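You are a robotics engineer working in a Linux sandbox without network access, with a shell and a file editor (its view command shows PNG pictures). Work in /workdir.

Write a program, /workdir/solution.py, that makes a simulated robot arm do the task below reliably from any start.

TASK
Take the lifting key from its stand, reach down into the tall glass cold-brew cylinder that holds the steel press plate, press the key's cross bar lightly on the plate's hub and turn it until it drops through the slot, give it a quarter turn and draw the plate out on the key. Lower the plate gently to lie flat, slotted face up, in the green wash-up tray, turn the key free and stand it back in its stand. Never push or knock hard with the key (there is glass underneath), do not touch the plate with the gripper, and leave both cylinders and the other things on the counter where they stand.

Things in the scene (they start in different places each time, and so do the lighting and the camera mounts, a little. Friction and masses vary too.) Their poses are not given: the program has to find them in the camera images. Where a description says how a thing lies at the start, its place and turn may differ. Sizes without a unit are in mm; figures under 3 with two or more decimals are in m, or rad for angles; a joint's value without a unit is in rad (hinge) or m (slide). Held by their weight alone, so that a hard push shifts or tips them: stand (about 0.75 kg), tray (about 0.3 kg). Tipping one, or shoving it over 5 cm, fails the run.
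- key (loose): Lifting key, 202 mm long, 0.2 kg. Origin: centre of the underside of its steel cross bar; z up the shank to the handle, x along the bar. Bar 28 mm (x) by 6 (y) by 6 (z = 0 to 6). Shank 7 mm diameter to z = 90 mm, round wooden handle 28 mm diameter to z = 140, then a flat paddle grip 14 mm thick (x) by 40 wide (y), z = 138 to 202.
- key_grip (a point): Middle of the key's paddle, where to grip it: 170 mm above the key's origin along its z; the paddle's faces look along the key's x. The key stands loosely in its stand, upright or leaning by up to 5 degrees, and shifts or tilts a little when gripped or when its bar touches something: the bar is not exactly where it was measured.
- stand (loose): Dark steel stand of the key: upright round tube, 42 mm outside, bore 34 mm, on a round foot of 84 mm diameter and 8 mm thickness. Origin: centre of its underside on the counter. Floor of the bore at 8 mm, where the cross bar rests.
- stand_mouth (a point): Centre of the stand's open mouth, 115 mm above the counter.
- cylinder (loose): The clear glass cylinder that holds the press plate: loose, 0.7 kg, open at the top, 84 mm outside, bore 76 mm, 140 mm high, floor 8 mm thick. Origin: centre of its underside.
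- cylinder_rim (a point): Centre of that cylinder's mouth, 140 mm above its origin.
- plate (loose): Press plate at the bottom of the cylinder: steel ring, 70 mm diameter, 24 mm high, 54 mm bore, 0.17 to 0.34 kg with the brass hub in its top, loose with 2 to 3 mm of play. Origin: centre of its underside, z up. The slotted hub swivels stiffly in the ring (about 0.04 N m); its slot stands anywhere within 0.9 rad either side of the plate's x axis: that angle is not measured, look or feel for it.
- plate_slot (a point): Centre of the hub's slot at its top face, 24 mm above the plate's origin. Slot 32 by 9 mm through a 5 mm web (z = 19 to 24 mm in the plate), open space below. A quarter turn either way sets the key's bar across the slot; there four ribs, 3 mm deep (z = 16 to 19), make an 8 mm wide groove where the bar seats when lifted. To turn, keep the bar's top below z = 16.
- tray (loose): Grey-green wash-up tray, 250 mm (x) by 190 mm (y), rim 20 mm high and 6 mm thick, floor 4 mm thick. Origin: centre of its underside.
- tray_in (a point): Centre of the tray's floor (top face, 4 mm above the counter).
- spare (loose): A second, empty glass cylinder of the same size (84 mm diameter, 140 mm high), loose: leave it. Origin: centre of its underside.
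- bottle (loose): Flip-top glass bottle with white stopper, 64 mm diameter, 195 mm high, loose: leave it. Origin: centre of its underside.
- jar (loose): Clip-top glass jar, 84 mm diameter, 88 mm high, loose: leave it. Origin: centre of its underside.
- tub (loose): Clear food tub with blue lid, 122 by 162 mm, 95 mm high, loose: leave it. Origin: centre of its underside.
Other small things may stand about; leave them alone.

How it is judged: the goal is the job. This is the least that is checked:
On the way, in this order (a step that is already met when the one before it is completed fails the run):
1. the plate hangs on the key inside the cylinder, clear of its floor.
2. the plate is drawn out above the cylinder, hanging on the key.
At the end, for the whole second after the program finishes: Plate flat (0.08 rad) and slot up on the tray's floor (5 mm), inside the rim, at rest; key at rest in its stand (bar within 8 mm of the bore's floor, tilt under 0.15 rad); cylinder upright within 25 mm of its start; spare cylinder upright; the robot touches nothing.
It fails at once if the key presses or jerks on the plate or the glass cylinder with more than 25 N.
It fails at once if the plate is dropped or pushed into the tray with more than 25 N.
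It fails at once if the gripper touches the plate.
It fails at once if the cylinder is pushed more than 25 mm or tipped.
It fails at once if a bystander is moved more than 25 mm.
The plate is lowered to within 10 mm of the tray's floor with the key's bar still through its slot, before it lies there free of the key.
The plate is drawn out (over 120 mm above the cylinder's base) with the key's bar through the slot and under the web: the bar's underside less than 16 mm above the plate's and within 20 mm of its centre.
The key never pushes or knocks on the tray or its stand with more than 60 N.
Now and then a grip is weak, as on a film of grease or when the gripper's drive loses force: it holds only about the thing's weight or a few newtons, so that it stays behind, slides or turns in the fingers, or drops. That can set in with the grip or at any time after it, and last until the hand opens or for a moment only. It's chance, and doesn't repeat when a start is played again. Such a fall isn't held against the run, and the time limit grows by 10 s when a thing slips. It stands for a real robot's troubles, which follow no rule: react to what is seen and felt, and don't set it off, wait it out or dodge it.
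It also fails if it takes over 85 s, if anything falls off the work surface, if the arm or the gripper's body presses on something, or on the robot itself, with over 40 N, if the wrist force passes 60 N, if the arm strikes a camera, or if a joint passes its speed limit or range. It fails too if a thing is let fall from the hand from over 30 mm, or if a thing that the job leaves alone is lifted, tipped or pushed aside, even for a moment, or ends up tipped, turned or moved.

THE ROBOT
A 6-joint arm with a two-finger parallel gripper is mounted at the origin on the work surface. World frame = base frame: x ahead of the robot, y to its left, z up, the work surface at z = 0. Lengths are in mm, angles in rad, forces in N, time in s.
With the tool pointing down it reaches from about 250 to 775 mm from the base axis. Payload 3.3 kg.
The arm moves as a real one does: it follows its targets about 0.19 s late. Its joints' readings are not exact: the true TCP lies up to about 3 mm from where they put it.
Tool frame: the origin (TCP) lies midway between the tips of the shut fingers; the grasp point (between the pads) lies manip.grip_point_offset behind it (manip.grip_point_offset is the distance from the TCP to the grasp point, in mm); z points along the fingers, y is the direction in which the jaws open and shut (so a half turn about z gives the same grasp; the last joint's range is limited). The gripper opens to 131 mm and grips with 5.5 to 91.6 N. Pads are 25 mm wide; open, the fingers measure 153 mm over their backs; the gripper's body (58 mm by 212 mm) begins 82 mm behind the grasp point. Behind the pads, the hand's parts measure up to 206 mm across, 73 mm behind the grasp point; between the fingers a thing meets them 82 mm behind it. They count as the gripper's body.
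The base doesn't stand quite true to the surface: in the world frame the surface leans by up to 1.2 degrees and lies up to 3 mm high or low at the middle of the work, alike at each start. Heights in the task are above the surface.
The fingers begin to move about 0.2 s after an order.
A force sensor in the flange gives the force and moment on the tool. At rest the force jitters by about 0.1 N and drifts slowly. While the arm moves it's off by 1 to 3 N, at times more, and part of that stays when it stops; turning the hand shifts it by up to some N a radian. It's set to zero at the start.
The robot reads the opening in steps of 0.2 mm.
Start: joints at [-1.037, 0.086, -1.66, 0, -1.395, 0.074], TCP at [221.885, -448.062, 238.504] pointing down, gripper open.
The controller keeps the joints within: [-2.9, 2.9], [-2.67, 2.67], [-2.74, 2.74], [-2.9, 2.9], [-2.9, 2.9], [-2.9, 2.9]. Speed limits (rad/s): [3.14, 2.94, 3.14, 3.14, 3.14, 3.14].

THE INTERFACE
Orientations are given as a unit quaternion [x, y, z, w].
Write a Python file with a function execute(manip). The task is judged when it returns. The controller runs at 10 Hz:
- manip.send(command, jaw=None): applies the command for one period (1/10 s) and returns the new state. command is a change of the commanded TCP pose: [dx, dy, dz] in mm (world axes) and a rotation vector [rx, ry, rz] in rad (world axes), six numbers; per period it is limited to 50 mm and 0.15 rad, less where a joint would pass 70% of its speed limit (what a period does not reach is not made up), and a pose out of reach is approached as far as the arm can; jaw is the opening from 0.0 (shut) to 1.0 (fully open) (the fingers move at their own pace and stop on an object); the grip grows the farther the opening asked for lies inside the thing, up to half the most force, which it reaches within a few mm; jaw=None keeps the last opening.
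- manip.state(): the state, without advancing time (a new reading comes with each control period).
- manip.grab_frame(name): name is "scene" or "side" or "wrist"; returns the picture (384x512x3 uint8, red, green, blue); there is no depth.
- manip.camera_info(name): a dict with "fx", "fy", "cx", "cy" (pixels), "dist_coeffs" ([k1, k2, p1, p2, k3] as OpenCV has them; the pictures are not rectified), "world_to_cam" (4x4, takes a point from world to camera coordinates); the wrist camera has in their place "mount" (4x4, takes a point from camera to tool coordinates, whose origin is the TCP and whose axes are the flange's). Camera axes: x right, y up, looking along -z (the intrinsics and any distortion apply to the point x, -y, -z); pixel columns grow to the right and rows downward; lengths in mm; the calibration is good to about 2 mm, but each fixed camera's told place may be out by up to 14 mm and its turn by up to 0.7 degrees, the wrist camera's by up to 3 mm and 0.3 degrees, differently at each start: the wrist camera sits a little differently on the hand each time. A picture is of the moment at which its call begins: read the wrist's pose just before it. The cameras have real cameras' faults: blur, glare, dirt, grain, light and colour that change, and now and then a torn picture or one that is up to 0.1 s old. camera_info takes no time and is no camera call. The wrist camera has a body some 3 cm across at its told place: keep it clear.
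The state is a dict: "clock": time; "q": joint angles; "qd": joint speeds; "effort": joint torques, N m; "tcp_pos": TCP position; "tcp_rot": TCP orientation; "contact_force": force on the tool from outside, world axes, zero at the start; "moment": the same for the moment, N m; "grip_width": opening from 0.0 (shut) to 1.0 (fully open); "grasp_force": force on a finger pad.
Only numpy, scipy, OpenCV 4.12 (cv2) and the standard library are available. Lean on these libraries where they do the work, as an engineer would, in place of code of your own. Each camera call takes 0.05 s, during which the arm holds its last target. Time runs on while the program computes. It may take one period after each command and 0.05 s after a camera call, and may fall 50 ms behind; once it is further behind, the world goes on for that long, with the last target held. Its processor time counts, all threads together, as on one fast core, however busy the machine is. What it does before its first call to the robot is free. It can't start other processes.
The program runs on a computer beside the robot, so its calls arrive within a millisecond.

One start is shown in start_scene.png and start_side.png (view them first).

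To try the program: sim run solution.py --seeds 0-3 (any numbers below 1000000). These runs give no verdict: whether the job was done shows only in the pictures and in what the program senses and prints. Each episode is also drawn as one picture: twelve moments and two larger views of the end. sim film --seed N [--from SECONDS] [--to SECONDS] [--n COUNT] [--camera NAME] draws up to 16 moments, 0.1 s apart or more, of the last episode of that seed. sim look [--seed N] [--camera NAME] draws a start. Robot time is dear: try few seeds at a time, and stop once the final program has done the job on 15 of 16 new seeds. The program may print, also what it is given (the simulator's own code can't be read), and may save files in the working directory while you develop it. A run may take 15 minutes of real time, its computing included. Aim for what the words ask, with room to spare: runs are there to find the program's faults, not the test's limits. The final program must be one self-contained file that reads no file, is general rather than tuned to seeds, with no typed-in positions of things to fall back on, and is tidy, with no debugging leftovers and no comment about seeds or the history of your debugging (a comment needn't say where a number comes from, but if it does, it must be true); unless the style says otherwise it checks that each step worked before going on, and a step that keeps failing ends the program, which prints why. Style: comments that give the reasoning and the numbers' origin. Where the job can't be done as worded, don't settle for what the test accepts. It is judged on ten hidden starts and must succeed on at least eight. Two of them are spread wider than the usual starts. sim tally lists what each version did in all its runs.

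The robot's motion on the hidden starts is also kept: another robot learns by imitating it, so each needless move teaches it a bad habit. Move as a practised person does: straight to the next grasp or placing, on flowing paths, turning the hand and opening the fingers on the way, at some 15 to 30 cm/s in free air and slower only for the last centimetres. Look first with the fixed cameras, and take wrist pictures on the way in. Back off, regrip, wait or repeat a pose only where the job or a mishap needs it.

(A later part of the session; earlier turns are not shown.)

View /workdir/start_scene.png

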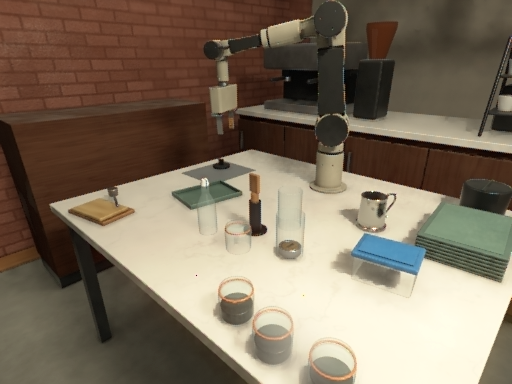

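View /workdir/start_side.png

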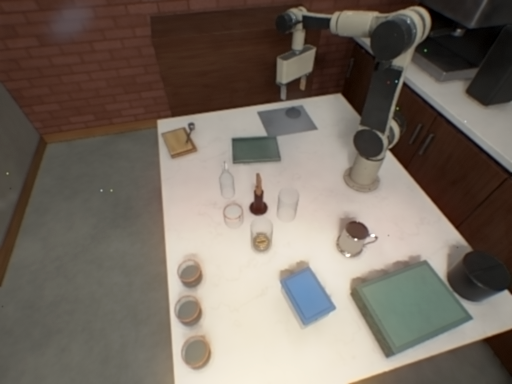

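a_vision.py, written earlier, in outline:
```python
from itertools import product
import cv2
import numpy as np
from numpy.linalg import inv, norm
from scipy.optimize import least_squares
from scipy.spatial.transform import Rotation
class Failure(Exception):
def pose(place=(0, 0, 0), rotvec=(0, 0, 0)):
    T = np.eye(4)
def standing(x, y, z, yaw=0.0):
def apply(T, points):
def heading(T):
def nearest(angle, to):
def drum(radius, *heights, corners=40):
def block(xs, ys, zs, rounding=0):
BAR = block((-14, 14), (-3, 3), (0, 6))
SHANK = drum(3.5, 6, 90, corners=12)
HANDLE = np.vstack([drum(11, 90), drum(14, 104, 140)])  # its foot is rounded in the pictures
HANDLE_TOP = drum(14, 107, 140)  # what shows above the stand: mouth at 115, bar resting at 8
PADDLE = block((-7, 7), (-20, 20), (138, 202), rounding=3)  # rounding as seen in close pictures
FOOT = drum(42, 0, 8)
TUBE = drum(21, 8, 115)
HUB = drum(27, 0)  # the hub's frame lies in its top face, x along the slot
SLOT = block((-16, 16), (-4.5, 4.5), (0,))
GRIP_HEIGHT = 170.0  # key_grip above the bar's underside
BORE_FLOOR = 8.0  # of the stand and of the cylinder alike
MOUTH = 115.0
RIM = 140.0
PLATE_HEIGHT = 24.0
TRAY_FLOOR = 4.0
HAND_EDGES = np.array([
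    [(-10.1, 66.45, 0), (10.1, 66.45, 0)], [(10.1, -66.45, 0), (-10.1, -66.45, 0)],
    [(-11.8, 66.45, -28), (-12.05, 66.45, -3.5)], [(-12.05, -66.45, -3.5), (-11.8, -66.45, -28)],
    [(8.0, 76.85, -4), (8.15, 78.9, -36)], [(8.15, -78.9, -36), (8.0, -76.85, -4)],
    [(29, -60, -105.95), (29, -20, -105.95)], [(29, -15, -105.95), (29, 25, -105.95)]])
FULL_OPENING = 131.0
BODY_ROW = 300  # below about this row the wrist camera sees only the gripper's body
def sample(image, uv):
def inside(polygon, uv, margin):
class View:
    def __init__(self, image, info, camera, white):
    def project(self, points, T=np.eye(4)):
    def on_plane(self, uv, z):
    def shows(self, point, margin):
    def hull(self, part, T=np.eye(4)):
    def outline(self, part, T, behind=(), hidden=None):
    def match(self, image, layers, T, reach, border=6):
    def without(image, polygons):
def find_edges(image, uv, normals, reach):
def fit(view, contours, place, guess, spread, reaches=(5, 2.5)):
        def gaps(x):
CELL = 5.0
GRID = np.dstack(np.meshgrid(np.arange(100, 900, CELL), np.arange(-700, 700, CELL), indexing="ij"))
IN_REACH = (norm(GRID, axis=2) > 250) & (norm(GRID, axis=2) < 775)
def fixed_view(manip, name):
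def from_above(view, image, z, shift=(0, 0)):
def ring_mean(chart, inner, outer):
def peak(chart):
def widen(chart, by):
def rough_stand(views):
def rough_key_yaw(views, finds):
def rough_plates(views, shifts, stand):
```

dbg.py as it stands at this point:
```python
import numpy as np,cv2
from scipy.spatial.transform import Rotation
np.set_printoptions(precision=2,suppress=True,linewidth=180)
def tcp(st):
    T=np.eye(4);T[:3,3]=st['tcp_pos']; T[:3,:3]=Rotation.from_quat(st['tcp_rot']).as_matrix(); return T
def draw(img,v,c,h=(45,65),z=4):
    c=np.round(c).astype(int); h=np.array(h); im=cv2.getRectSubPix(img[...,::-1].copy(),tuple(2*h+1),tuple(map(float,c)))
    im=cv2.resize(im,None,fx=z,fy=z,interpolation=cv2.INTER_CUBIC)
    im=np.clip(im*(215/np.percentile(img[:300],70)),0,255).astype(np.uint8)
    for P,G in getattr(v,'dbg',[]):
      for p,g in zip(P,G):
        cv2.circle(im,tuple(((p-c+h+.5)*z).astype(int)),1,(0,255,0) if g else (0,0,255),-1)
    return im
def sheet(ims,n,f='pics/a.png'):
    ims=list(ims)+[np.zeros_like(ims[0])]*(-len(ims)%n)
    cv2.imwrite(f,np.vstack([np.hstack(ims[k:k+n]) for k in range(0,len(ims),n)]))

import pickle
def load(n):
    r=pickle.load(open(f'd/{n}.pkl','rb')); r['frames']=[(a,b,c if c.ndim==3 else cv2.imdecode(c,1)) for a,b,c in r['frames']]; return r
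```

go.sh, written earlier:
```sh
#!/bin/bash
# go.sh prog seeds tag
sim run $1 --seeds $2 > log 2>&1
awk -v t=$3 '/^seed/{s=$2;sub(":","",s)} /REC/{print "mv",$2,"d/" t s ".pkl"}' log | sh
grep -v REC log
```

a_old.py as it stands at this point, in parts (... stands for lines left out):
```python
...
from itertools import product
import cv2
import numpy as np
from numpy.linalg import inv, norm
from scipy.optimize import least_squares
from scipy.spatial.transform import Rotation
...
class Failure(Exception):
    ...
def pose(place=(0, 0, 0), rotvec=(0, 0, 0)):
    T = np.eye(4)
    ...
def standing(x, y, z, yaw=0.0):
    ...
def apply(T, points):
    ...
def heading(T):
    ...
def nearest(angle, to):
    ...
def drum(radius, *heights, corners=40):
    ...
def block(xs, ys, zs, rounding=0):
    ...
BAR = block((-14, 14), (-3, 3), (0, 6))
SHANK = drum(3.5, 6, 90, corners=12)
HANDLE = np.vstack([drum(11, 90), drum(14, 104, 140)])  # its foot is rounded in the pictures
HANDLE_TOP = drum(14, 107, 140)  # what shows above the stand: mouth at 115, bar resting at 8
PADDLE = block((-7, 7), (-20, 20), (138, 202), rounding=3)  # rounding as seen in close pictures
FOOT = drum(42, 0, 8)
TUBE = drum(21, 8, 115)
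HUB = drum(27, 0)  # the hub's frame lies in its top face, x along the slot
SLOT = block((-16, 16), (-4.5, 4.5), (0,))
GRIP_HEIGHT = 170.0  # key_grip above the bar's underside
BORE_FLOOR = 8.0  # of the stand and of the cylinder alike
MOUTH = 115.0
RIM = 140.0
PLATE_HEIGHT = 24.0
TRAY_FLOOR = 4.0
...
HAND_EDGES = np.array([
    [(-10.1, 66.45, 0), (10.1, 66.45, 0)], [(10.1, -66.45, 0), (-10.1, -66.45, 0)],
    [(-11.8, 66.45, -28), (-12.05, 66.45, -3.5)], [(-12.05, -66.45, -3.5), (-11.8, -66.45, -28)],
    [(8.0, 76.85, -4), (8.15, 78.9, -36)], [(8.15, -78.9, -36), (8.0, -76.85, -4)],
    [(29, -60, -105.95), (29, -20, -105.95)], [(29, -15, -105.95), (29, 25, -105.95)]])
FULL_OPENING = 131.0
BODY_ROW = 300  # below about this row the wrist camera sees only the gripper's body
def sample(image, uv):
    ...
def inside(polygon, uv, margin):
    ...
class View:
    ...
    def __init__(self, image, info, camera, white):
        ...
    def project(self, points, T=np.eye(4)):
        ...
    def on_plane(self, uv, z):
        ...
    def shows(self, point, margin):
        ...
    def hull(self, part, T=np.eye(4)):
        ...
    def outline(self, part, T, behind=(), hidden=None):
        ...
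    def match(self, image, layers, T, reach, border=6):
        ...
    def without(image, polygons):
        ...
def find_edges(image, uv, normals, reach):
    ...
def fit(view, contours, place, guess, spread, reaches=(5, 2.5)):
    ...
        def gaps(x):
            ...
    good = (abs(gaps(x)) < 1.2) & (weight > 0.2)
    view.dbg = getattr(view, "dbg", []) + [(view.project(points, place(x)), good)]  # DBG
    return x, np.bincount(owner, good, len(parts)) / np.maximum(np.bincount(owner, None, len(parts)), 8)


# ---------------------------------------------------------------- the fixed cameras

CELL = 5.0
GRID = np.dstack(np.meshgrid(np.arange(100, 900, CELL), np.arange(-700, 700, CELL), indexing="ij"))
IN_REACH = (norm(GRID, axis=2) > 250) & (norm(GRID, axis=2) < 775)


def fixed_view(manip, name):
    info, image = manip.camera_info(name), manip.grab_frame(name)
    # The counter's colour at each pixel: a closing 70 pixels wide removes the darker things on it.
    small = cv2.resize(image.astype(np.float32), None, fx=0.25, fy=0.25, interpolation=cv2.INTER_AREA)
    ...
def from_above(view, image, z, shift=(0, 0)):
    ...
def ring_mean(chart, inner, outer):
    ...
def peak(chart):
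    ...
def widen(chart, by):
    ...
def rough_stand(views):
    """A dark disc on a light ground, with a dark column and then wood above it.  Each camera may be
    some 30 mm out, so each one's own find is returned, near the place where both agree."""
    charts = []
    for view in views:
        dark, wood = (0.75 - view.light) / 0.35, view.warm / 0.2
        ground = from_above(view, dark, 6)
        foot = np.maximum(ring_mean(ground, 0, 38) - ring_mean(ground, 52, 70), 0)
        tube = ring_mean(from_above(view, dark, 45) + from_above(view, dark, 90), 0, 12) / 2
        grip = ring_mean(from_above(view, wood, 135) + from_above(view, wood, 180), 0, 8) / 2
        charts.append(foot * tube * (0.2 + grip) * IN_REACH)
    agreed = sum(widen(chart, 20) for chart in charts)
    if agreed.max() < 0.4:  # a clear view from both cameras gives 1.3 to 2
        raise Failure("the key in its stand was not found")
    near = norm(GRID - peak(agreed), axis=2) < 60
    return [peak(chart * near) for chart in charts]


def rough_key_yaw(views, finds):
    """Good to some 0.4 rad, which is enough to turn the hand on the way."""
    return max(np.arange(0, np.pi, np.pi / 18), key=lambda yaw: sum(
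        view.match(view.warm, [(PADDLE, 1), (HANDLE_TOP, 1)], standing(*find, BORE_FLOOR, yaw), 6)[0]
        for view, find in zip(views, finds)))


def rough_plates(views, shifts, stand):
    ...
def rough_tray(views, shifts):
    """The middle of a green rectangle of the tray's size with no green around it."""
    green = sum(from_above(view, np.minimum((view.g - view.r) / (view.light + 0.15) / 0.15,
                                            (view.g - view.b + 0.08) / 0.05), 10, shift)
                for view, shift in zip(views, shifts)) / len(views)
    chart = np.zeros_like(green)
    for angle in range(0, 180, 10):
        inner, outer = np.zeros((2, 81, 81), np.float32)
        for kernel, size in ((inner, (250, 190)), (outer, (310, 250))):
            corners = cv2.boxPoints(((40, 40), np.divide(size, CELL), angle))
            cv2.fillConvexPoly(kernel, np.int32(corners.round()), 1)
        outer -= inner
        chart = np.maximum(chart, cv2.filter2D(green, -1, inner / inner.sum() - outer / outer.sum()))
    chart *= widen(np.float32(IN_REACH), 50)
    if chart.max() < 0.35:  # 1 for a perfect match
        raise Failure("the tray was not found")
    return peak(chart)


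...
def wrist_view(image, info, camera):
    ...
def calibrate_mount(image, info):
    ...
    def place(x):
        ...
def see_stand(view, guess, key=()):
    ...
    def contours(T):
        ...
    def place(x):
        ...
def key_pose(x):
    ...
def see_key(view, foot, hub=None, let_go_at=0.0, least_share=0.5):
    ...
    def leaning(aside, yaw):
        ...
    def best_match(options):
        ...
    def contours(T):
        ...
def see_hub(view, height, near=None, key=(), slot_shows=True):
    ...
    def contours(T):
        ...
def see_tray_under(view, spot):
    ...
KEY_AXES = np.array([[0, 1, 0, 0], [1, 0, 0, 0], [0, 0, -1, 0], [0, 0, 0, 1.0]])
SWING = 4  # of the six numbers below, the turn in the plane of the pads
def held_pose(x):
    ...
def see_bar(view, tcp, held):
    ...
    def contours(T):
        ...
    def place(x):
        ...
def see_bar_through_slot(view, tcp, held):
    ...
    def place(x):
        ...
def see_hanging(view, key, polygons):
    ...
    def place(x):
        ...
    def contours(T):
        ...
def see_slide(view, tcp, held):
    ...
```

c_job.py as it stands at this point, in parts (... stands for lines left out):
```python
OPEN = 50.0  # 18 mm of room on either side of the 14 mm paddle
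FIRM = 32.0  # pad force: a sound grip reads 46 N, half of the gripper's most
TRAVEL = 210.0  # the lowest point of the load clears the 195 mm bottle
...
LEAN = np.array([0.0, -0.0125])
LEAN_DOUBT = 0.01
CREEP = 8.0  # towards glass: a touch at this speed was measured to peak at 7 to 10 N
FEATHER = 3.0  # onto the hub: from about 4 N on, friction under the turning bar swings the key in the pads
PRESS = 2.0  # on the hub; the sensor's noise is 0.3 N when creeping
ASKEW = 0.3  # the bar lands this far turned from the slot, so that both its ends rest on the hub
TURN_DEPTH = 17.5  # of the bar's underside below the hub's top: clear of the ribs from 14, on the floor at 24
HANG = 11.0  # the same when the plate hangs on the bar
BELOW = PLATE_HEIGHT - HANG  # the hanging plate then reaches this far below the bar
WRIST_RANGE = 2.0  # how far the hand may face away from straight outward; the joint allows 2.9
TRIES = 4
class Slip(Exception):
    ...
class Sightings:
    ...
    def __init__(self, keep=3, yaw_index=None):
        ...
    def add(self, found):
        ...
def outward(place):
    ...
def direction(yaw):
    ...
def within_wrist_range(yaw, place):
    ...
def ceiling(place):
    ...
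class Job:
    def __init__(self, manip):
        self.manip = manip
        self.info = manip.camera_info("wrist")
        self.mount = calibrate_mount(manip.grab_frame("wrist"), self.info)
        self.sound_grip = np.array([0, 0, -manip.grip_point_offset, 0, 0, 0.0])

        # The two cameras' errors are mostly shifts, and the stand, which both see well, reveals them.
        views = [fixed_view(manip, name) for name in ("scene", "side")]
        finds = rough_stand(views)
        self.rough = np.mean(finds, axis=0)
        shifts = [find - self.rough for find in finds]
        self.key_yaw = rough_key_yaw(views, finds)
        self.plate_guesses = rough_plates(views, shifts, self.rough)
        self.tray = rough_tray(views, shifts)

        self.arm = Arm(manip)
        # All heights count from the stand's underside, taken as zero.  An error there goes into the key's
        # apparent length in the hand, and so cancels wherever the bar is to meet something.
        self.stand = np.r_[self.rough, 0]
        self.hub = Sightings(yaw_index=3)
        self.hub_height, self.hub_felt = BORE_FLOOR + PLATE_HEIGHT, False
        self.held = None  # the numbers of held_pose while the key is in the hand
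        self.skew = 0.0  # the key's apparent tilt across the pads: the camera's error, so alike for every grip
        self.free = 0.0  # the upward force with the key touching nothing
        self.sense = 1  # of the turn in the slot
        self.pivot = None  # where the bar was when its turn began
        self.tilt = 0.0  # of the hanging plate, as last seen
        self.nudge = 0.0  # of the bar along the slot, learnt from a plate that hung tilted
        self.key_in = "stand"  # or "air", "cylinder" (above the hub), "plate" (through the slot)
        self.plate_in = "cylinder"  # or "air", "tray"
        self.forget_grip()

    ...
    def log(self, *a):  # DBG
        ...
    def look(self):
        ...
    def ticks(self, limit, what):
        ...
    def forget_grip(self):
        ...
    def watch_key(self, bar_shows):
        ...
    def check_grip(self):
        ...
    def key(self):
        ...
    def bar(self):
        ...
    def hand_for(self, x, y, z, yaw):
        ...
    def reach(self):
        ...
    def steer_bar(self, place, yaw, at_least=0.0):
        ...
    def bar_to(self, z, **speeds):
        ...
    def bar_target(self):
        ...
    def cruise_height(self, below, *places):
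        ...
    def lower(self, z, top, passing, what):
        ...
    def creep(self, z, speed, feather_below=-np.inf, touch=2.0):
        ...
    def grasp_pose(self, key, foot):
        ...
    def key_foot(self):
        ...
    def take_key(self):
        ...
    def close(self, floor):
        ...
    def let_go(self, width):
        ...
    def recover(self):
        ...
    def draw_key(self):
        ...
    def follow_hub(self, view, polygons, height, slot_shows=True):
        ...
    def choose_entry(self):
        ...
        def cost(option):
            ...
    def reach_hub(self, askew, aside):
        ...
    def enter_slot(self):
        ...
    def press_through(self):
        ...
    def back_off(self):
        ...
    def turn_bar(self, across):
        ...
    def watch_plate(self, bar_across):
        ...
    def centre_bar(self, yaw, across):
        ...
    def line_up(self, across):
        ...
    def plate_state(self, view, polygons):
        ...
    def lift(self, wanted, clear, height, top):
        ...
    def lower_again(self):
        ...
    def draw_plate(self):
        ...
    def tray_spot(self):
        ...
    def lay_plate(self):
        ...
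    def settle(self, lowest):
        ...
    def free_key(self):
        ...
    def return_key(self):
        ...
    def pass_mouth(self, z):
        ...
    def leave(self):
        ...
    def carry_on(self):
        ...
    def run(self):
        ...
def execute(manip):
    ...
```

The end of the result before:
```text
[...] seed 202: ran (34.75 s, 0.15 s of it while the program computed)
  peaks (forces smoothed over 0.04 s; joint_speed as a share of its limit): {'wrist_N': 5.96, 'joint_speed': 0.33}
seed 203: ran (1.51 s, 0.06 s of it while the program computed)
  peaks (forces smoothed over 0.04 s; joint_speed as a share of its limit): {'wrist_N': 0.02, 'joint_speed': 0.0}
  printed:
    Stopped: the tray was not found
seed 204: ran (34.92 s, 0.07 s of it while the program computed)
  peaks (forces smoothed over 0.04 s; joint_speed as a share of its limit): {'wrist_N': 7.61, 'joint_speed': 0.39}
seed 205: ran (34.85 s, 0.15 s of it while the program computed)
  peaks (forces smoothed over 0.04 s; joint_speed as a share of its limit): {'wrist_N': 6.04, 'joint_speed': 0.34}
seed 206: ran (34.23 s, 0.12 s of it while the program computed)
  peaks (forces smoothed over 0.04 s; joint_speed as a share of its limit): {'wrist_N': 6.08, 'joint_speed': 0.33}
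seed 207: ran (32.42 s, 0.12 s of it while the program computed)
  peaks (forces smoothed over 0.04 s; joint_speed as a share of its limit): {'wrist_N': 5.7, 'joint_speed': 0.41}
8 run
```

```bash
cd /workdir && cat rec.py > p5.py && cat >> p5.py <<'E'
def execute(manip):
    m=Rec(manip)
    for c in ('wrist','scene','side'): m.grab_frame(c)
    m.save()
E
./go.sh p5.py 203 u; cat > t25.py <<'E'
from a_vision import *
from dbg import *
import sys
class M:
    def __init__(s,r): s.r=r
    def camera_info(s,n): return s.r['info'][n]
    def grab_frame(s,n): return next(c for a,b,c in s.r['frames'] if a==n)
def views(f):
    m=M(load(f)); return [fixed_view(m,n) for n in('scene','side')]
if __name__=='__main__':
    V=views(sys.argv[1]); rows=[]
    for v in V:
        g=lambda a:cv2.cvtColor(np.uint8(np.clip(a,0,1)*255),8)
        rows.append(np.hstack([v.image[...,::-1],g((v.g-v.r)/(v.light+.15)/.15),g((v.g-v.b+.08)/.05)]))
    cv2.imwrite('pics/a.png',np.vstack(rows))
E
python3 t25.py u203
```

View /workdir/pics/a.png

```text
seed 203: ran (1.45 s)
  peaks (forces smoothed over 0.04 s; joint_speed as a share of its limit): {'wrist_N': 0.02, 'joint_speed': 0.0}
  printed:
1 run
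```

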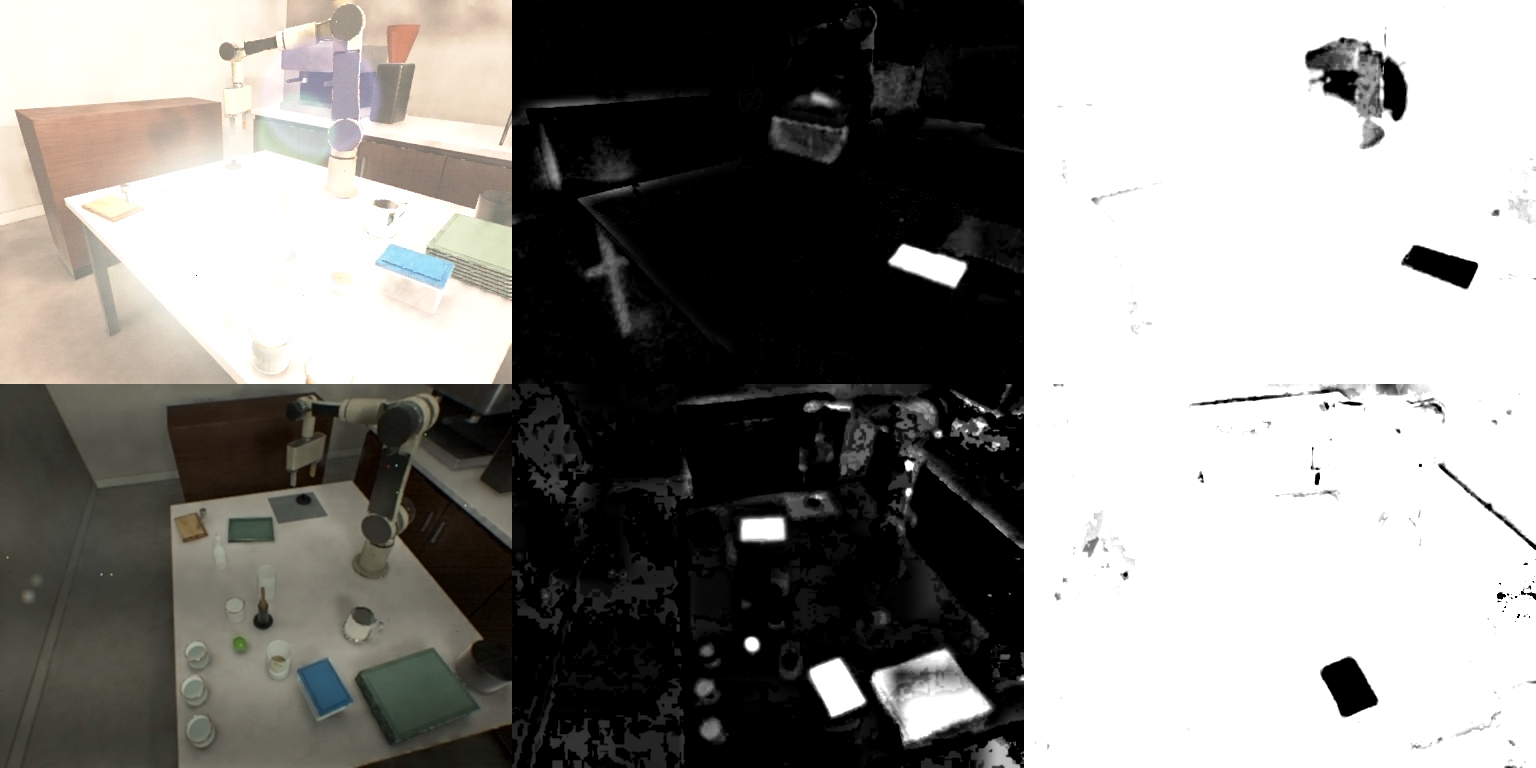

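```bash
cd /workdir && cat rec.py > p6.py && cat >> p6.py <<'E'
def execute(manip):
    out=[]
    for k in range(8):
        out.append((round(manip.state()['clock'],1),int(manip.grab_frame('scene')[170:300,150:400].mean())))
        for _ in range(4): manip.send(np.zeros(6))
    print(out)
E
sim run p6.py --seeds 203 | grep '\[('; ./go.sh p5.py 300-335 u >/dev/null; cat > t26.py <<'E'
from t25 import *
ims=[]
for s in range(300,336):
    r=load(f'u{s}'); ims.append(np.hstack([cv2.resize(c[...,::-1],(170,128),interpolation=cv2.INTER_AREA) for a,b,c in r['frames']]))
sheet(ims,4)
E
python3 t26.py
```

View /workdir/pics/a.png

```text
    [(0.0, 251), (0.5, 251), (0.9, 251), (1.4, 251), (1.8, 251), (2.2, 251), (2.7, 251), (3.1, 251)]
```

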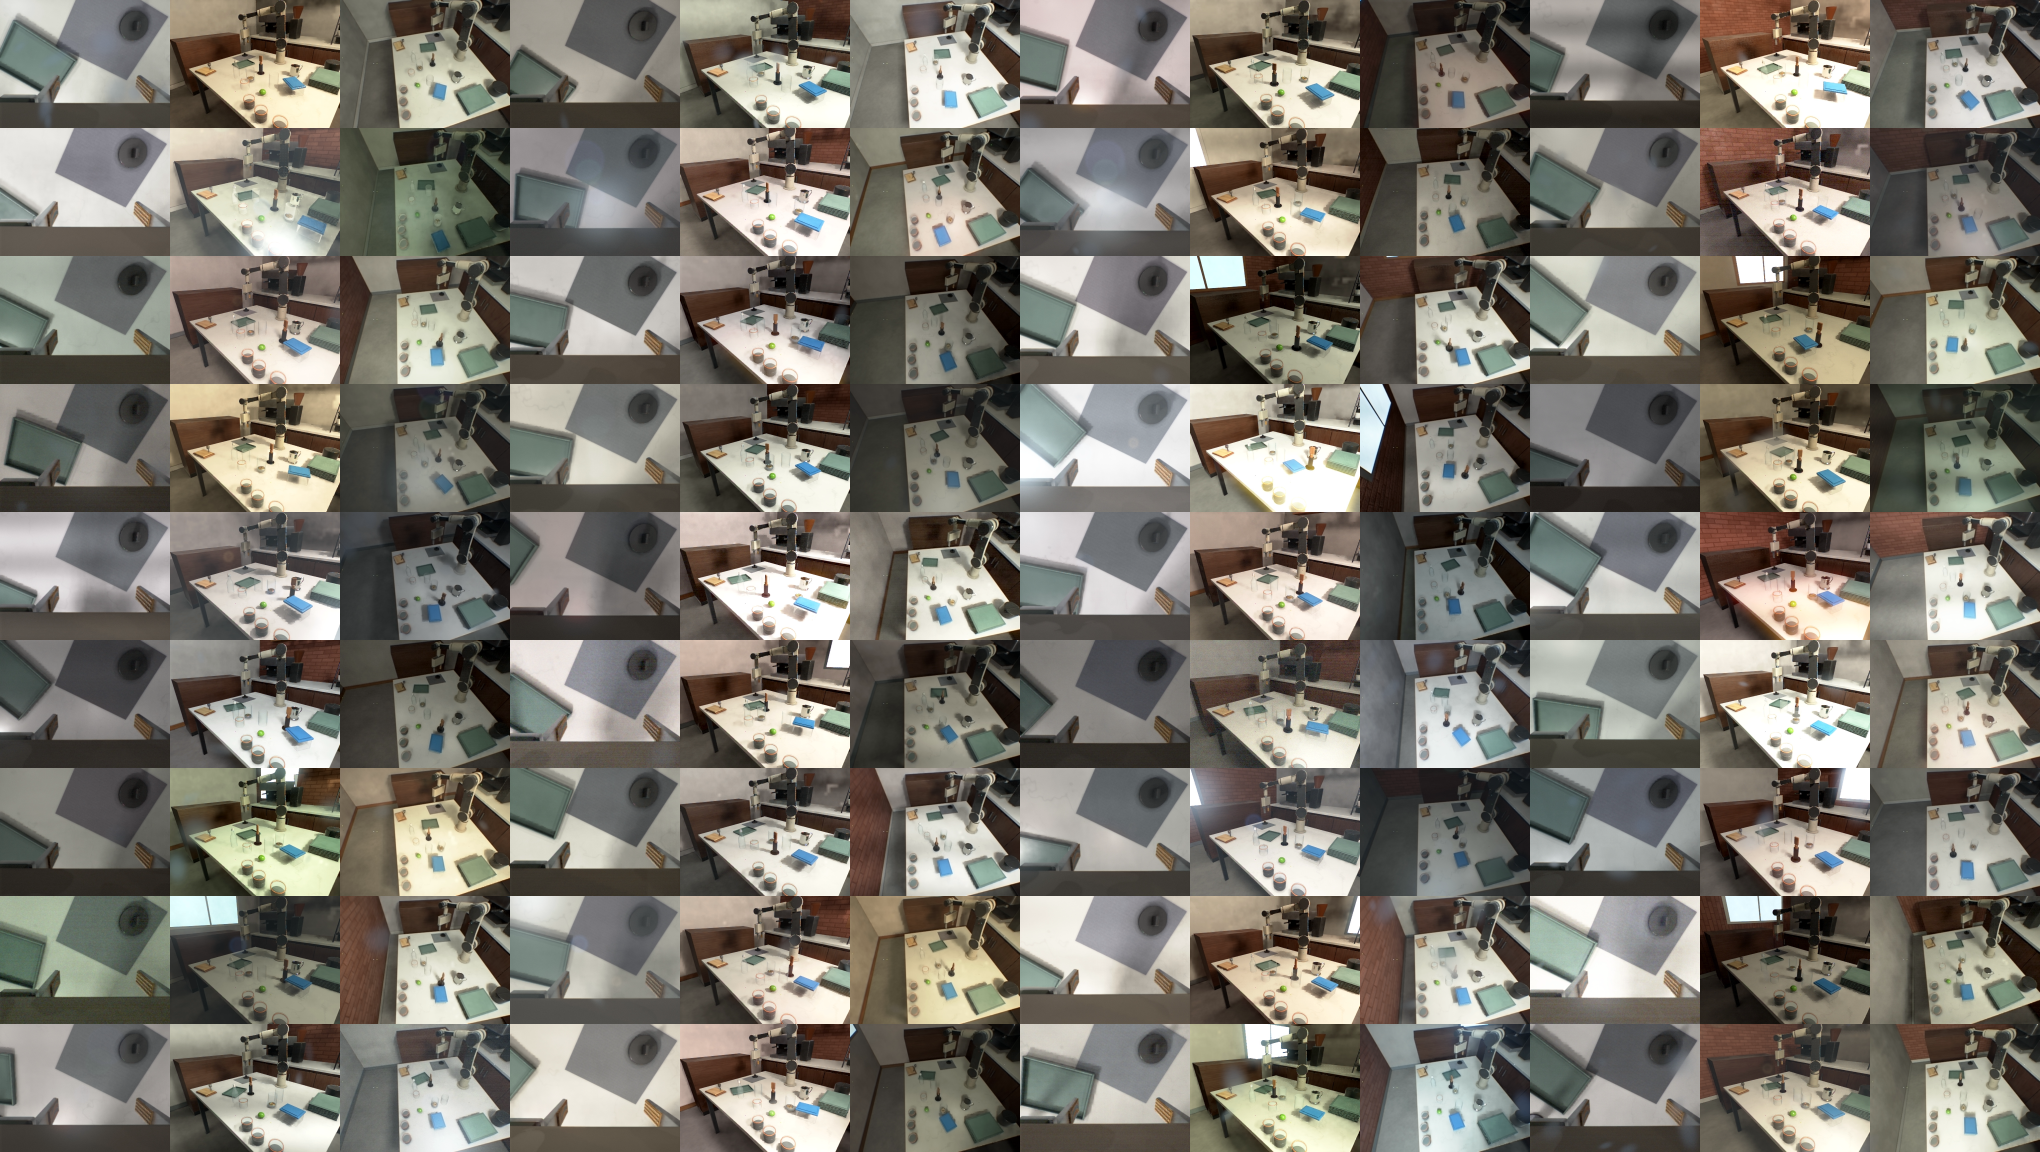

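```bash
cd /workdir && cp a_vision.py a_old.py && python3 - <<'E'
s=open('a_vision.py').read()
s=s.replace('''    some 30 mm out, so each one's own find is returned, near the place where both agree."""''','''    some 30 mm out, so each one's own find is returned, near the place where both agree; None for
    a camera that hardly sees the stand, being dazzled or having something in the way."""''')
s=s.replace('''    if agreed.max() < 0.4:  # a clear view from both cameras gives 1.3 to 2
        raise Failure("the key in its stand was not found")
    near = norm(GRID - peak(agreed), axis=2) < 60
    return [peak(chart * near) for chart in charts]
''','''    if agreed.max() < 0.3:  # a clear view gives about 0.8 for each camera
        raise Failure("the key in its stand was not found")
    charts = [chart * (norm(GRID - peak(agreed), axis=2) < 60) for chart in charts]
    SC[:] = [c.max() for c in charts] + [(agreed * (norm(GRID - peak(agreed), axis=2) > 120)).max()]  # DBG
    return [peak(chart) if chart.max() > 0.2 * agreed.max() else None for chart in charts]
''')
s=s.replace("        for view, find in zip(views, finds)))","        for view, find in zip(views, finds) if find is not None))")
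s=s.replace('''    """The middle of a green rectangle of the tray's size with no green around it."""
    green = sum(from_above(view, np.minimum((view.g - view.r) / (view.light + 0.15) / 0.15,
                                            (view.g - view.b + 0.08) / 0.05), 10, shift)
                for view, shift in zip(views, shifts)) / len(views)
''','''    """The middle of a green rectangle of the tray's size with no green around it.  Green counts if either
    camera sees it, since glare can wash the colour out of a whole picture."""
    green = np.max([from_above(view, np.minimum((view.g - view.r) / (view.light + 0.15) / 0.15,
                                                (view.g - view.b + 0.08) / 0.05), 10, shift)
                    for view, shift in zip(views, shifts)], axis=0)
''')
s=s.replace('''    if chart.max() < 0.35:  # 1 for''','''    TC[:] = [chart.max(), (chart * (norm(GRID - peak(chart), axis=2) > 250)).max()]  # DBG
    if chart.max() < 0.35:  # 1 for''')
s=s.replace("CELL = 5.0\n","CELL = 5.0\nSC, TC = [], []  # DBG\n")
open('a_vision.py','w').write(s)
s=open('c_job.py').read()
s=s.replace('''        self.rough = np.mean(finds, axis=0)
        shifts = [find - self.rough for find in finds]
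''','''        self.rough = np.mean([find for find in finds if find is not None], axis=0)
        shifts = [np.zeros(2) if find is None else find - self.rough for find in finds]
''')
open('c_job.py','w').write(s)
E
cat > t27.py <<'E'
from t25 import *
import a_vision as N, a_old as O
ims=[]
for f in ['u203']+['u%d'%s for s in range(300,336)]:
    V=views(f); finds=rough_stand(V); rough=np.mean([a for a in finds if a is not None],0); sh=[np.zeros(2) if a is None else a-rough for a in finds]
    P=rough_plates(V,sh,rough); t=rough_tray(V,sh)
    try: to=O.rough_tray(V,sh)
    except O.Failure: to=t*np.nan
    r=load(f); I=r['info']['wrist']; mt=calibrate_mount(r['frames'][0][2],I)
    print(f,'stand',np.array(N.SC),rough,sh[0],'tray',np.array(N.TC),t,t-to,'plate',P[0],'' if not np.allclose(mt,I['mount']) else 'NOCAL')
    v=V[1]; im=np.uint8(np.clip(v.image[...,::-1]*(200/np.percentile(v.image[150:330,200:380],70)),0,255)).copy()
    for p,z,c in((rough,0,(255,0,0)),(P[0],32,(0,0,255)),(t,4,(0,255,255))): cv2.circle(im,tuple(map(int,v.project(np.r_[p+sh[1],z]))),13,c,1)
    ims.append(im[100:345,170:400])
sheet(ims,10)
E
python3 t27.py
```

View /workdir/pics/a.png

```text
u203 stand [0.   0.84 0.22] [575. 200.] [0. 0.] tray [0.73 0.35] [ 500. -410.] [0. 0.] plate [580. 390.] 
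u300 stand [1.06 0.99 0.35] [432.5  22.5] [7.5 2.5] tray [0.63 0.33] [ 390. -340.] [0. 0.] plate [615.  45.] 
u301 stand [0.83 0.8  0.23] [535.  192.5] [ 5.  12.5] tray [0.64 0.42] [ 380. -215.] [0. 0.] plate [530. -50.] 
u302 stand [1.05 0.99 0.35] [632.5 140. ] [-2.5  5. ] tray [0.62 0.45] [ 465. -295.] [-5.  5.] plate [385. 300.] 
u303 stand [1.02 0.73 0.66] [415.  70.] [  0. -10.] tray [0.68 0.31] [ 520. -280.] [5. 5.] plate [535. -40.] 
u304 stand [0.66 0.46 0.13] [467.5 232.5] [ 2.5 -7.5] tray [0.54 0.29] [ 475. -220.] [0. 0.] plate [490. 400.] 
u305 stand [0.99 0.64 0.29] [492.5  32.5] [ 7.5 12.5] tray [0.55 0.39] [ 400. -290.] [45. 10.] plate [470. 390.] 
u306 stand [1.04 1.02 0.34] [537.5  65. ] [7.5 5. ] tray [0.64 0.36] [ 405. -260.] [0. 0.] plate [380. 200.] 
u307 stand [1.04 0.45 0.64] [535. 225.] [-5. -5.] tray [0.65 0.23] [ 410. -300.] [0. 0.] plate [585.  20.] 
u308 stand [0.74 0.84 0.3 ] [472.5 345. ] [12.5 -5. ] tray [0.59 0.29] [ 465. -280.] [  0. -15.] plate [600.  45.] 
u309 stand [1.04 1.05 0.34] [502.5 160. ] [ -2.5 -10. ] tray [0.61 0.39] [ 430. -290.] [5. 0.] plate [480. 360.] 
u310 stand [0.71 0.71 0.46] [572.5 367.5] [ -2.5 -12.5] tray [0.56 0.39] [ 380. -360.] [-55. -25.] plate [565.  90.] 
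u311 stand [0.61 0.89 0.49] [522.5 410. ] [2.5 5. ] tray [0.62 0.34] [ 460. -340.] [ 0. -5.] plate [375. 220.] 
u312 stand [1.06 0.55 0.41] [402.5 165. ] [-17.5   5. ] tray [0.58 0.34] [ 335. -340.] [0. 0.] plate [590. 200.] 
u313 stand [0.88 0.82 0.35] [535.  60.] [-10.  -5.] tray [0.61 0.41] [ 390. -300.] [-5.  0.] plate [610. 165.] 
u314 stand [0.68 1.03 0.25] [435. 405.] [-5. -5.] tray [0.64 0.43] [ 455. -385.] [  0. -10.] plate [475. -35.] 
u315 stand [1.05 0.46 0.34] [570. 245.] [5. 5.] tray [0.7  0.36] [ 400. -165.] [0. 0.] plate [550.  90.] 
u316 stand [0.33 0.85 0.32] [405.  372.5] [-40.  -12.5] tray [0.56 0.43] [ 410. -170.] [-30.  10.] plate [425. 165.] 
u317 stand [1.03 0.93 0.29] [617.5 130. ] [7.5 0. ] tray [0.65 0.19] [ 595. -390.] [ 5. -5.] plate [440. 370.] 
u318 stand [0.92 1.02 0.42] [392.5 260. ] [-7.5 -5. ] tray [0.63 0.46] [ 400. -250.] [5. 5.] plate [575. 265.] 
u319 stand [1.05 1.02 0.61] [477.5 105. ] [-12.5 -10. ] tray [0.66 0.35] [ 415. -385.] [5. 5.] plate [475. 330.] 
u320 stand [0.64 0.82 0.45] [437.5 365. ] [-12.5   0. ] tray [0.57 0.42] [ 490. -410.] [ 0. -5.] plate [550. -45.] 
u321 stand [0.94 0.82 0.49] [400.  -82.5] [-15.   -2.5] tray [0.57 0.21] [ 390. -300.] [-5.  0.] plate [590.  30.] 
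u322 stand [1.03 0.97 0.22] [585. 265.] [ 0. -5.] tray [0.65 0.34] [ 540. -300.] [ 0. -5.] plate [195. 210.] 
u323 stand [0.27 0.85 0.26] [437.5 117.5] [-2.5  2.5] tray [0.6  0.32] [ 350. -260.] [0. 5.] plate [540. 200.] 
u324 stand [1.03 1.   0.49] [495.  55.] [-10.  -5.] tray [0.51 0.39] [ 385. -250.] [ -5. -10.] plate [395. 245.] 
u325 stand [1.05 0.86 0.3 ] [587.5 220. ] [12.5 10. ] tray [0.62 0.43] [ 480. -405.] [0. 0.] plate [465.  65.] 
u326 stand [1.07 0.85 0.25] [442.5  95. ] [-2.5 -5. ] tray [0.64 0.38] [ 410. -190.] [-5. -5.] plate [390. 240.] 
u327 stand [1.03 0.73 0.36] [640.  277.5] [5.  2.5] tray [0.59 0.37] [ 475. -385.] [5. 0.] plate [385. 235.] 
u328 stand [0.43 0.84 0.35] [437.5 340. ] [-7.5  5. ] tray [0.48 0.23] [ 425. -295.] [-60. -25.] plate [590.  25.] 
u329 stand [0.94 0.99 0.44] [402.5 247.5] [-2.5  2.5] tray [0.65 0.14] [ 440. -290.] [5. 5.] plate [535. 100.] 
u330 stand [0.99 0.   0.39] [475. 235.] [0. 0.] tray [0.57 0.26] [ 460. -200.] [0. 5.] plate [570.  10.] 
u331 stand [0.97 0.92 0.5 ] [527.5 207.5] [2.5 2.5] tray [0.57 0.39] [ 420. -345.] [0. 0.] plate [425.  30.] 
u332 stand [1.05 0.6  0.42] [ 452.5 -112.5] [-12.5  -2.5] tray [0.59 0.35] [ 560. -300.] [ 0. -5.] plate [485. 245.] 
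u333 stand [0.84 1.02 0.28] [520. 130.] [  0. -10.] tray [0.66 0.36] [ 580. -355.] [0. 0.] plate [510. 320.] 
u334 stand [1.01 0.84 0.2 ] [460. -50.] [5. 5.] tray [0.61 0.4 ] [ 390. -295.] [0. 5.] plate [430.  60.] 
u335 stand [0.98 0.81 0.23] [ 447.5 -145. ] [-12.5   0. ] tray [0.54 0.33] [ 450. -385.] [-40.   5.] plate [515. 260.]
```

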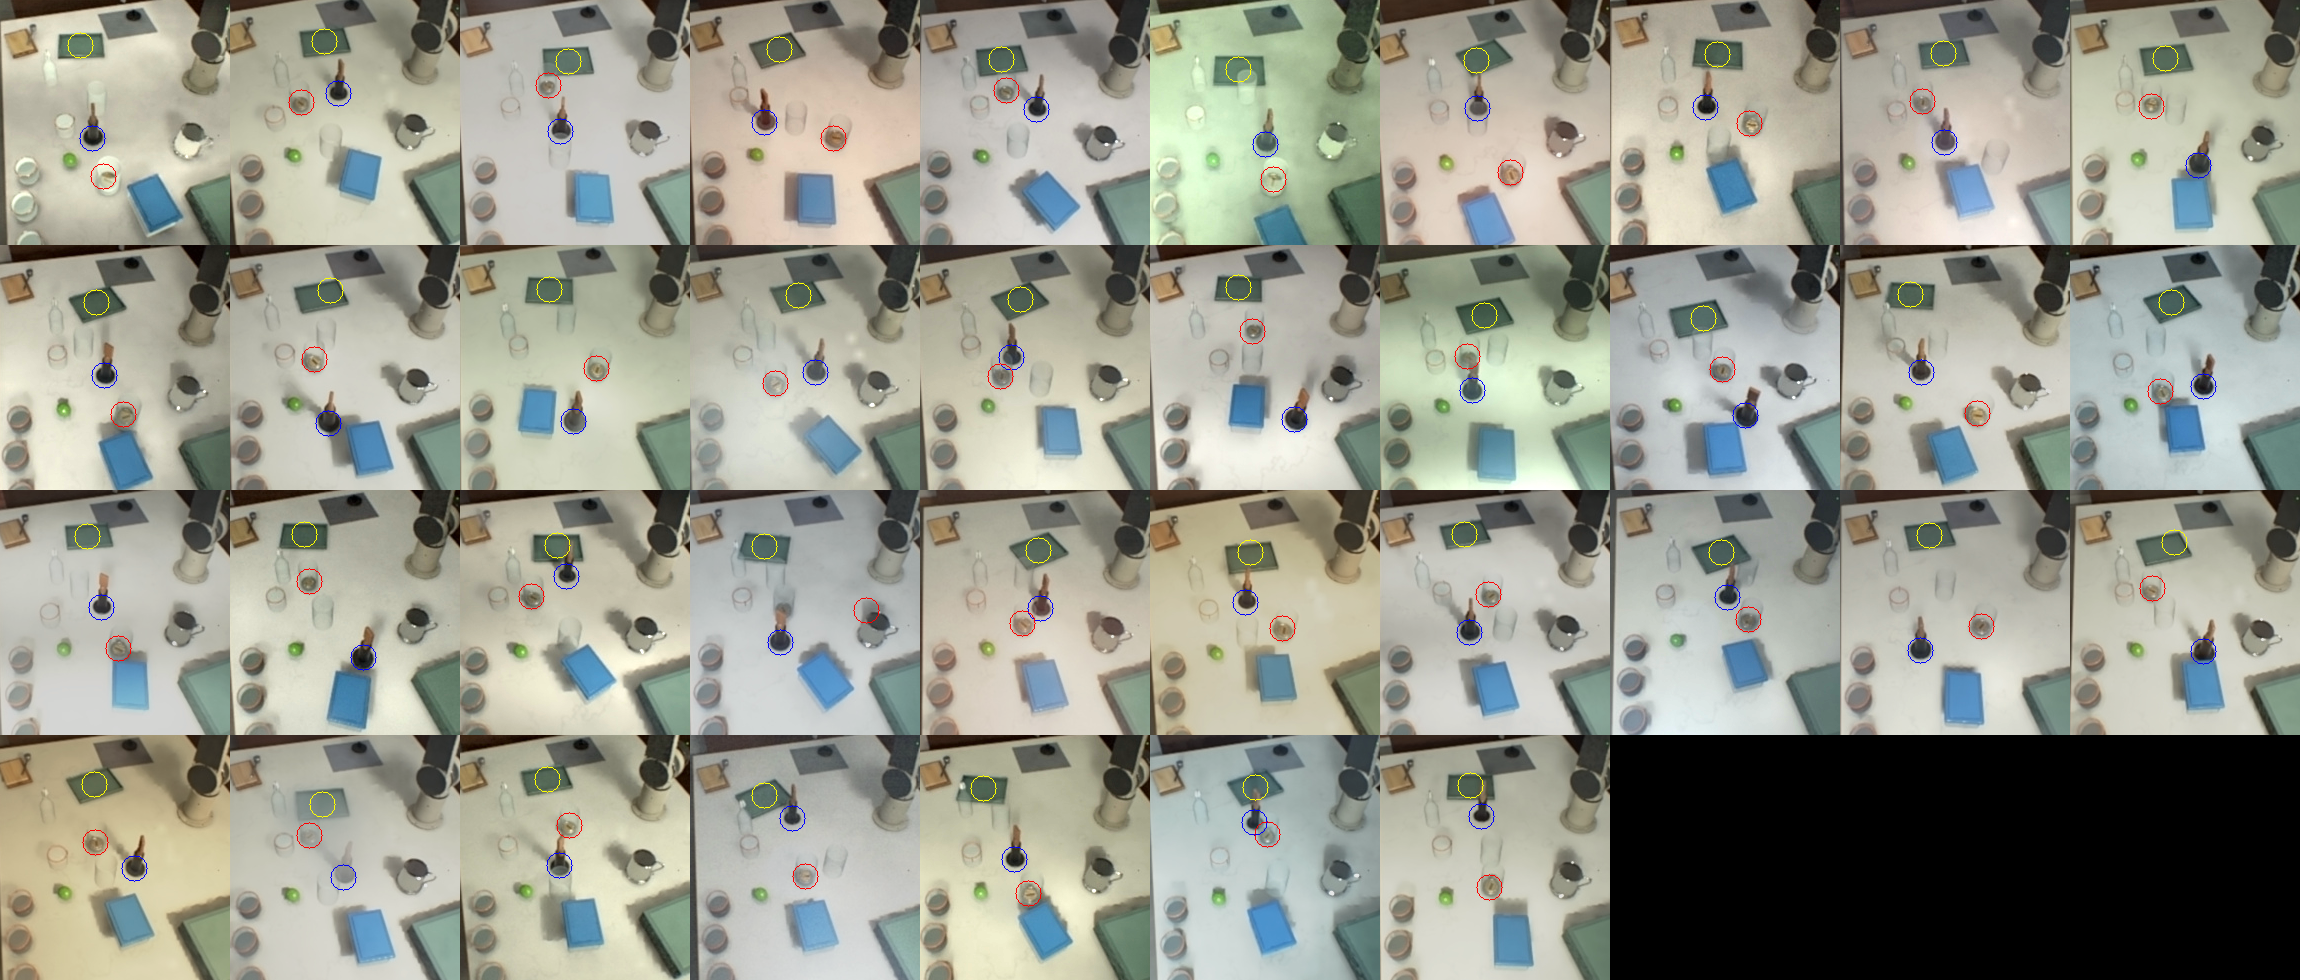

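```bash
cd /workdir && cat > t28.py <<'E'
from t25 import *
def chart_of(green,gap,k):
    chart=np.zeros_like(green)
    for angle in range(0,180,10):
        K=np.zeros((3,91,91),np.float32)
        for kernel,m in zip(K,(0,gap,gap+60)):
            cv2.fillConvexPoly(kernel,np.int32(cv2.boxPoints(((45,45),np.add((250,190),m)/CELL,angle)).round()),1)
        o=K[2]-K[1]; chart=np.maximum(chart,cv2.filter2D(green,-1,K[0]/K[0].sum()-k*o/o.sum()))
    return chart*widen(np.float32(IN_REACH),50)
ims=[];R=[]
for f in ['u203']+['u%d'%s for s in range(300,336)]:
    V=views(f); finds=rough_stand(V); rough=np.mean([a for a in finds if a is not None],0); sh=[np.zeros(2) if a is None else a-rough for a in finds]
    G=[from_above(v,np.minimum((v.g-v.r)/(v.light+.15)/.15,(v.g-v.b+.08)/.05),10,s) for v,s in zip(V,sh)]
    g=np.mean([x for x,a in zip(G,finds) if a is not None],0); out=[]
    for gap,k in((0,1),(30,2),(40,3)):
        c=chart_of(g,gap,k); p=peak(c); out+=[c.max(),(c*(norm(GRID-p,axis=2)>250)).max(),*p]
    print(f,np.array(out)); R.append(out)
    im=np.uint8(np.dstack([G[0]*0,G[0],G[1]])*255); cv2.circle(im,(int((out[7]+700)/5),int((out[6]-100)/5)),2,(255,0,0),-1); ims.append(im)
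sheet(ims,6); R=np.array(R); print(R[:,0::4].min(0),R[:,1::4].max(0))
E
python3 t28.py
```

View /workdir/pics/a.png

```text
u203 [   0.73    0.35  500.   -410.      0.81    0.08  500.   -410.      0.78    0.07  500.   -410.  ]
u300 [   0.62    0.26  390.   -340.      0.66    0.08  385.   -340.      0.65    0.07  385.   -345.  ]
u301 [   0.54    0.32  380.   -215.      0.6     0.1   380.   -215.      0.58    0.05  380.   -215.  ]
u302 [   0.55    0.32  470.   -300.      0.6     0.09  470.   -300.      0.59    0.06  470.   -300.  ]
u303 [   0.55    0.21  515.   -285.      0.61    0.09  515.   -285.      0.6     0.09  515.   -285.  ]
u304 [   0.5     0.26  475.   -220.      0.53    0.1   475.   -215.      0.51    0.05  470.   -215.  ]
u305 [   0.62    0.27  355.   -300.      0.67    0.07  355.   -300.      0.62    0.06  355.   -300.  ]
u306 [   0.67    0.28  405.   -260.      0.72    0.1   405.   -260.      0.69    0.08  405.   -260.  ]
u307 [   0.63    0.15  410.   -300.      0.69    0.07  410.   -300.      0.69    0.06  410.   -300.  ]
u308 [   0.53    0.22  465.   -265.      0.55    0.16  465.   -255.      0.53    0.1   465.   -255.  ]
u309 [   0.59    0.35  425.   -290.      0.65    0.08  425.   -295.      0.62    0.07  425.   -295.  ]
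u310 [   0.58    0.24  435.   -335.      0.59    0.09  430.   -345.      0.58    0.09  430.   -350.  ]
u311 [   0.59    0.26  460.   -335.      0.64    0.11  460.   -335.      0.62    0.03  460.   -335.  ]
u312 [   0.59    0.29  335.   -340.      0.6     0.08  335.   -340.      0.56    0.01  335.   -345.  ]
u313 [   0.66    0.34  395.   -300.      0.75    0.13  390.   -300.      0.75    0.06  385.   -300.  ]
u314 [   0.53    0.35  455.   -375.      0.53    0.03  455.   -375.      0.5     0.02  460.   -375.  ]
u315 [   0.53    0.26  400.   -165.      0.52    0.1   395.   -165.      0.46    0.07  395.   -165.  ]
u316 [   0.53    0.3   440.   -180.      0.53    0.13  455.   -175.      0.53    0.05  465.   -170.  ]
u317 [   0.61    0.15  590.   -385.      0.68    0.06  590.   -385.      0.67    0.05  590.   -390.  ]
u318 [   0.62    0.31  395.   -255.      0.67    0.08  390.   -255.      0.63    0.06  390.   -255.  ]
u319 [   0.44    0.21  410.   -390.      0.43    0.06  410.   -390.      0.4     0.04  410.   -395.  ]
u320 [   0.62    0.4   490.   -405.      0.66    0.1   495.   -400.      0.64    0.05  495.   -400.  ]
u321 [   0.55    0.13  395.   -300.      0.6     0.09  395.   -295.      0.57    0.07  395.   -295.  ]
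u322 [   0.62    0.3   540.   -295.      0.68    0.06  540.   -295.      0.68    0.03  540.   -300.  ]
u323 [   0.55    0.25  350.   -265.      0.62    0.06  350.   -260.      0.61    0.06  350.   -260.  ]
u324 [   0.44    0.32  390.   -240.      0.46    0.18  385.   -225.      0.43    0.06  380.   -225.  ]
u325 [   0.6     0.19  480.   -405.      0.63    0.04  480.   -405.      0.59    0.02  480.   -405.  ]
u326 [   0.67    0.36  415.   -185.      0.74    0.07  410.   -190.      0.72    0.06  410.   -190.  ]
u327 [   0.54    0.27  470.   -385.      0.56    0.1   470.   -385.      0.53    0.01  470.   -390.  ]
u328 [   0.48    0.16  485.   -270.      0.5     0.1   475.   -280.      0.48    0.06  475.   -280.  ]
u329 [   0.64    0.1   435.   -295.      0.71    0.07  435.   -295.      0.71    0.07  440.   -295.  ]
u330 [   0.61    0.25  465.   -195.      0.64    0.23  460.   -195.      0.61    0.21  460.   -195.  ]
u331 [   0.61    0.29  420.   -345.      0.66    0.1   420.   -350.      0.62    0.09  420.   -350.  ]
u332 [   0.6     0.3   560.   -295.      0.68    0.12  560.   -295.      0.66    0.07  560.   -295.  ]
u333 [   0.62    0.28  580.   -355.      0.68    0.1   580.   -355.      0.69    0.07  580.   -355.  ]
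u334 [   0.62    0.32  390.   -300.      0.66    0.16  390.   -300.      0.6     0.07  390.   -300.  ]
u335 [   0.49    0.29  490.   -390.      0.51    0.14  450.   -380.      0.48    0.07  450.   -380.  ]
[0.44 0.43 0.4 ] [0.4  0.23 0.21]
```

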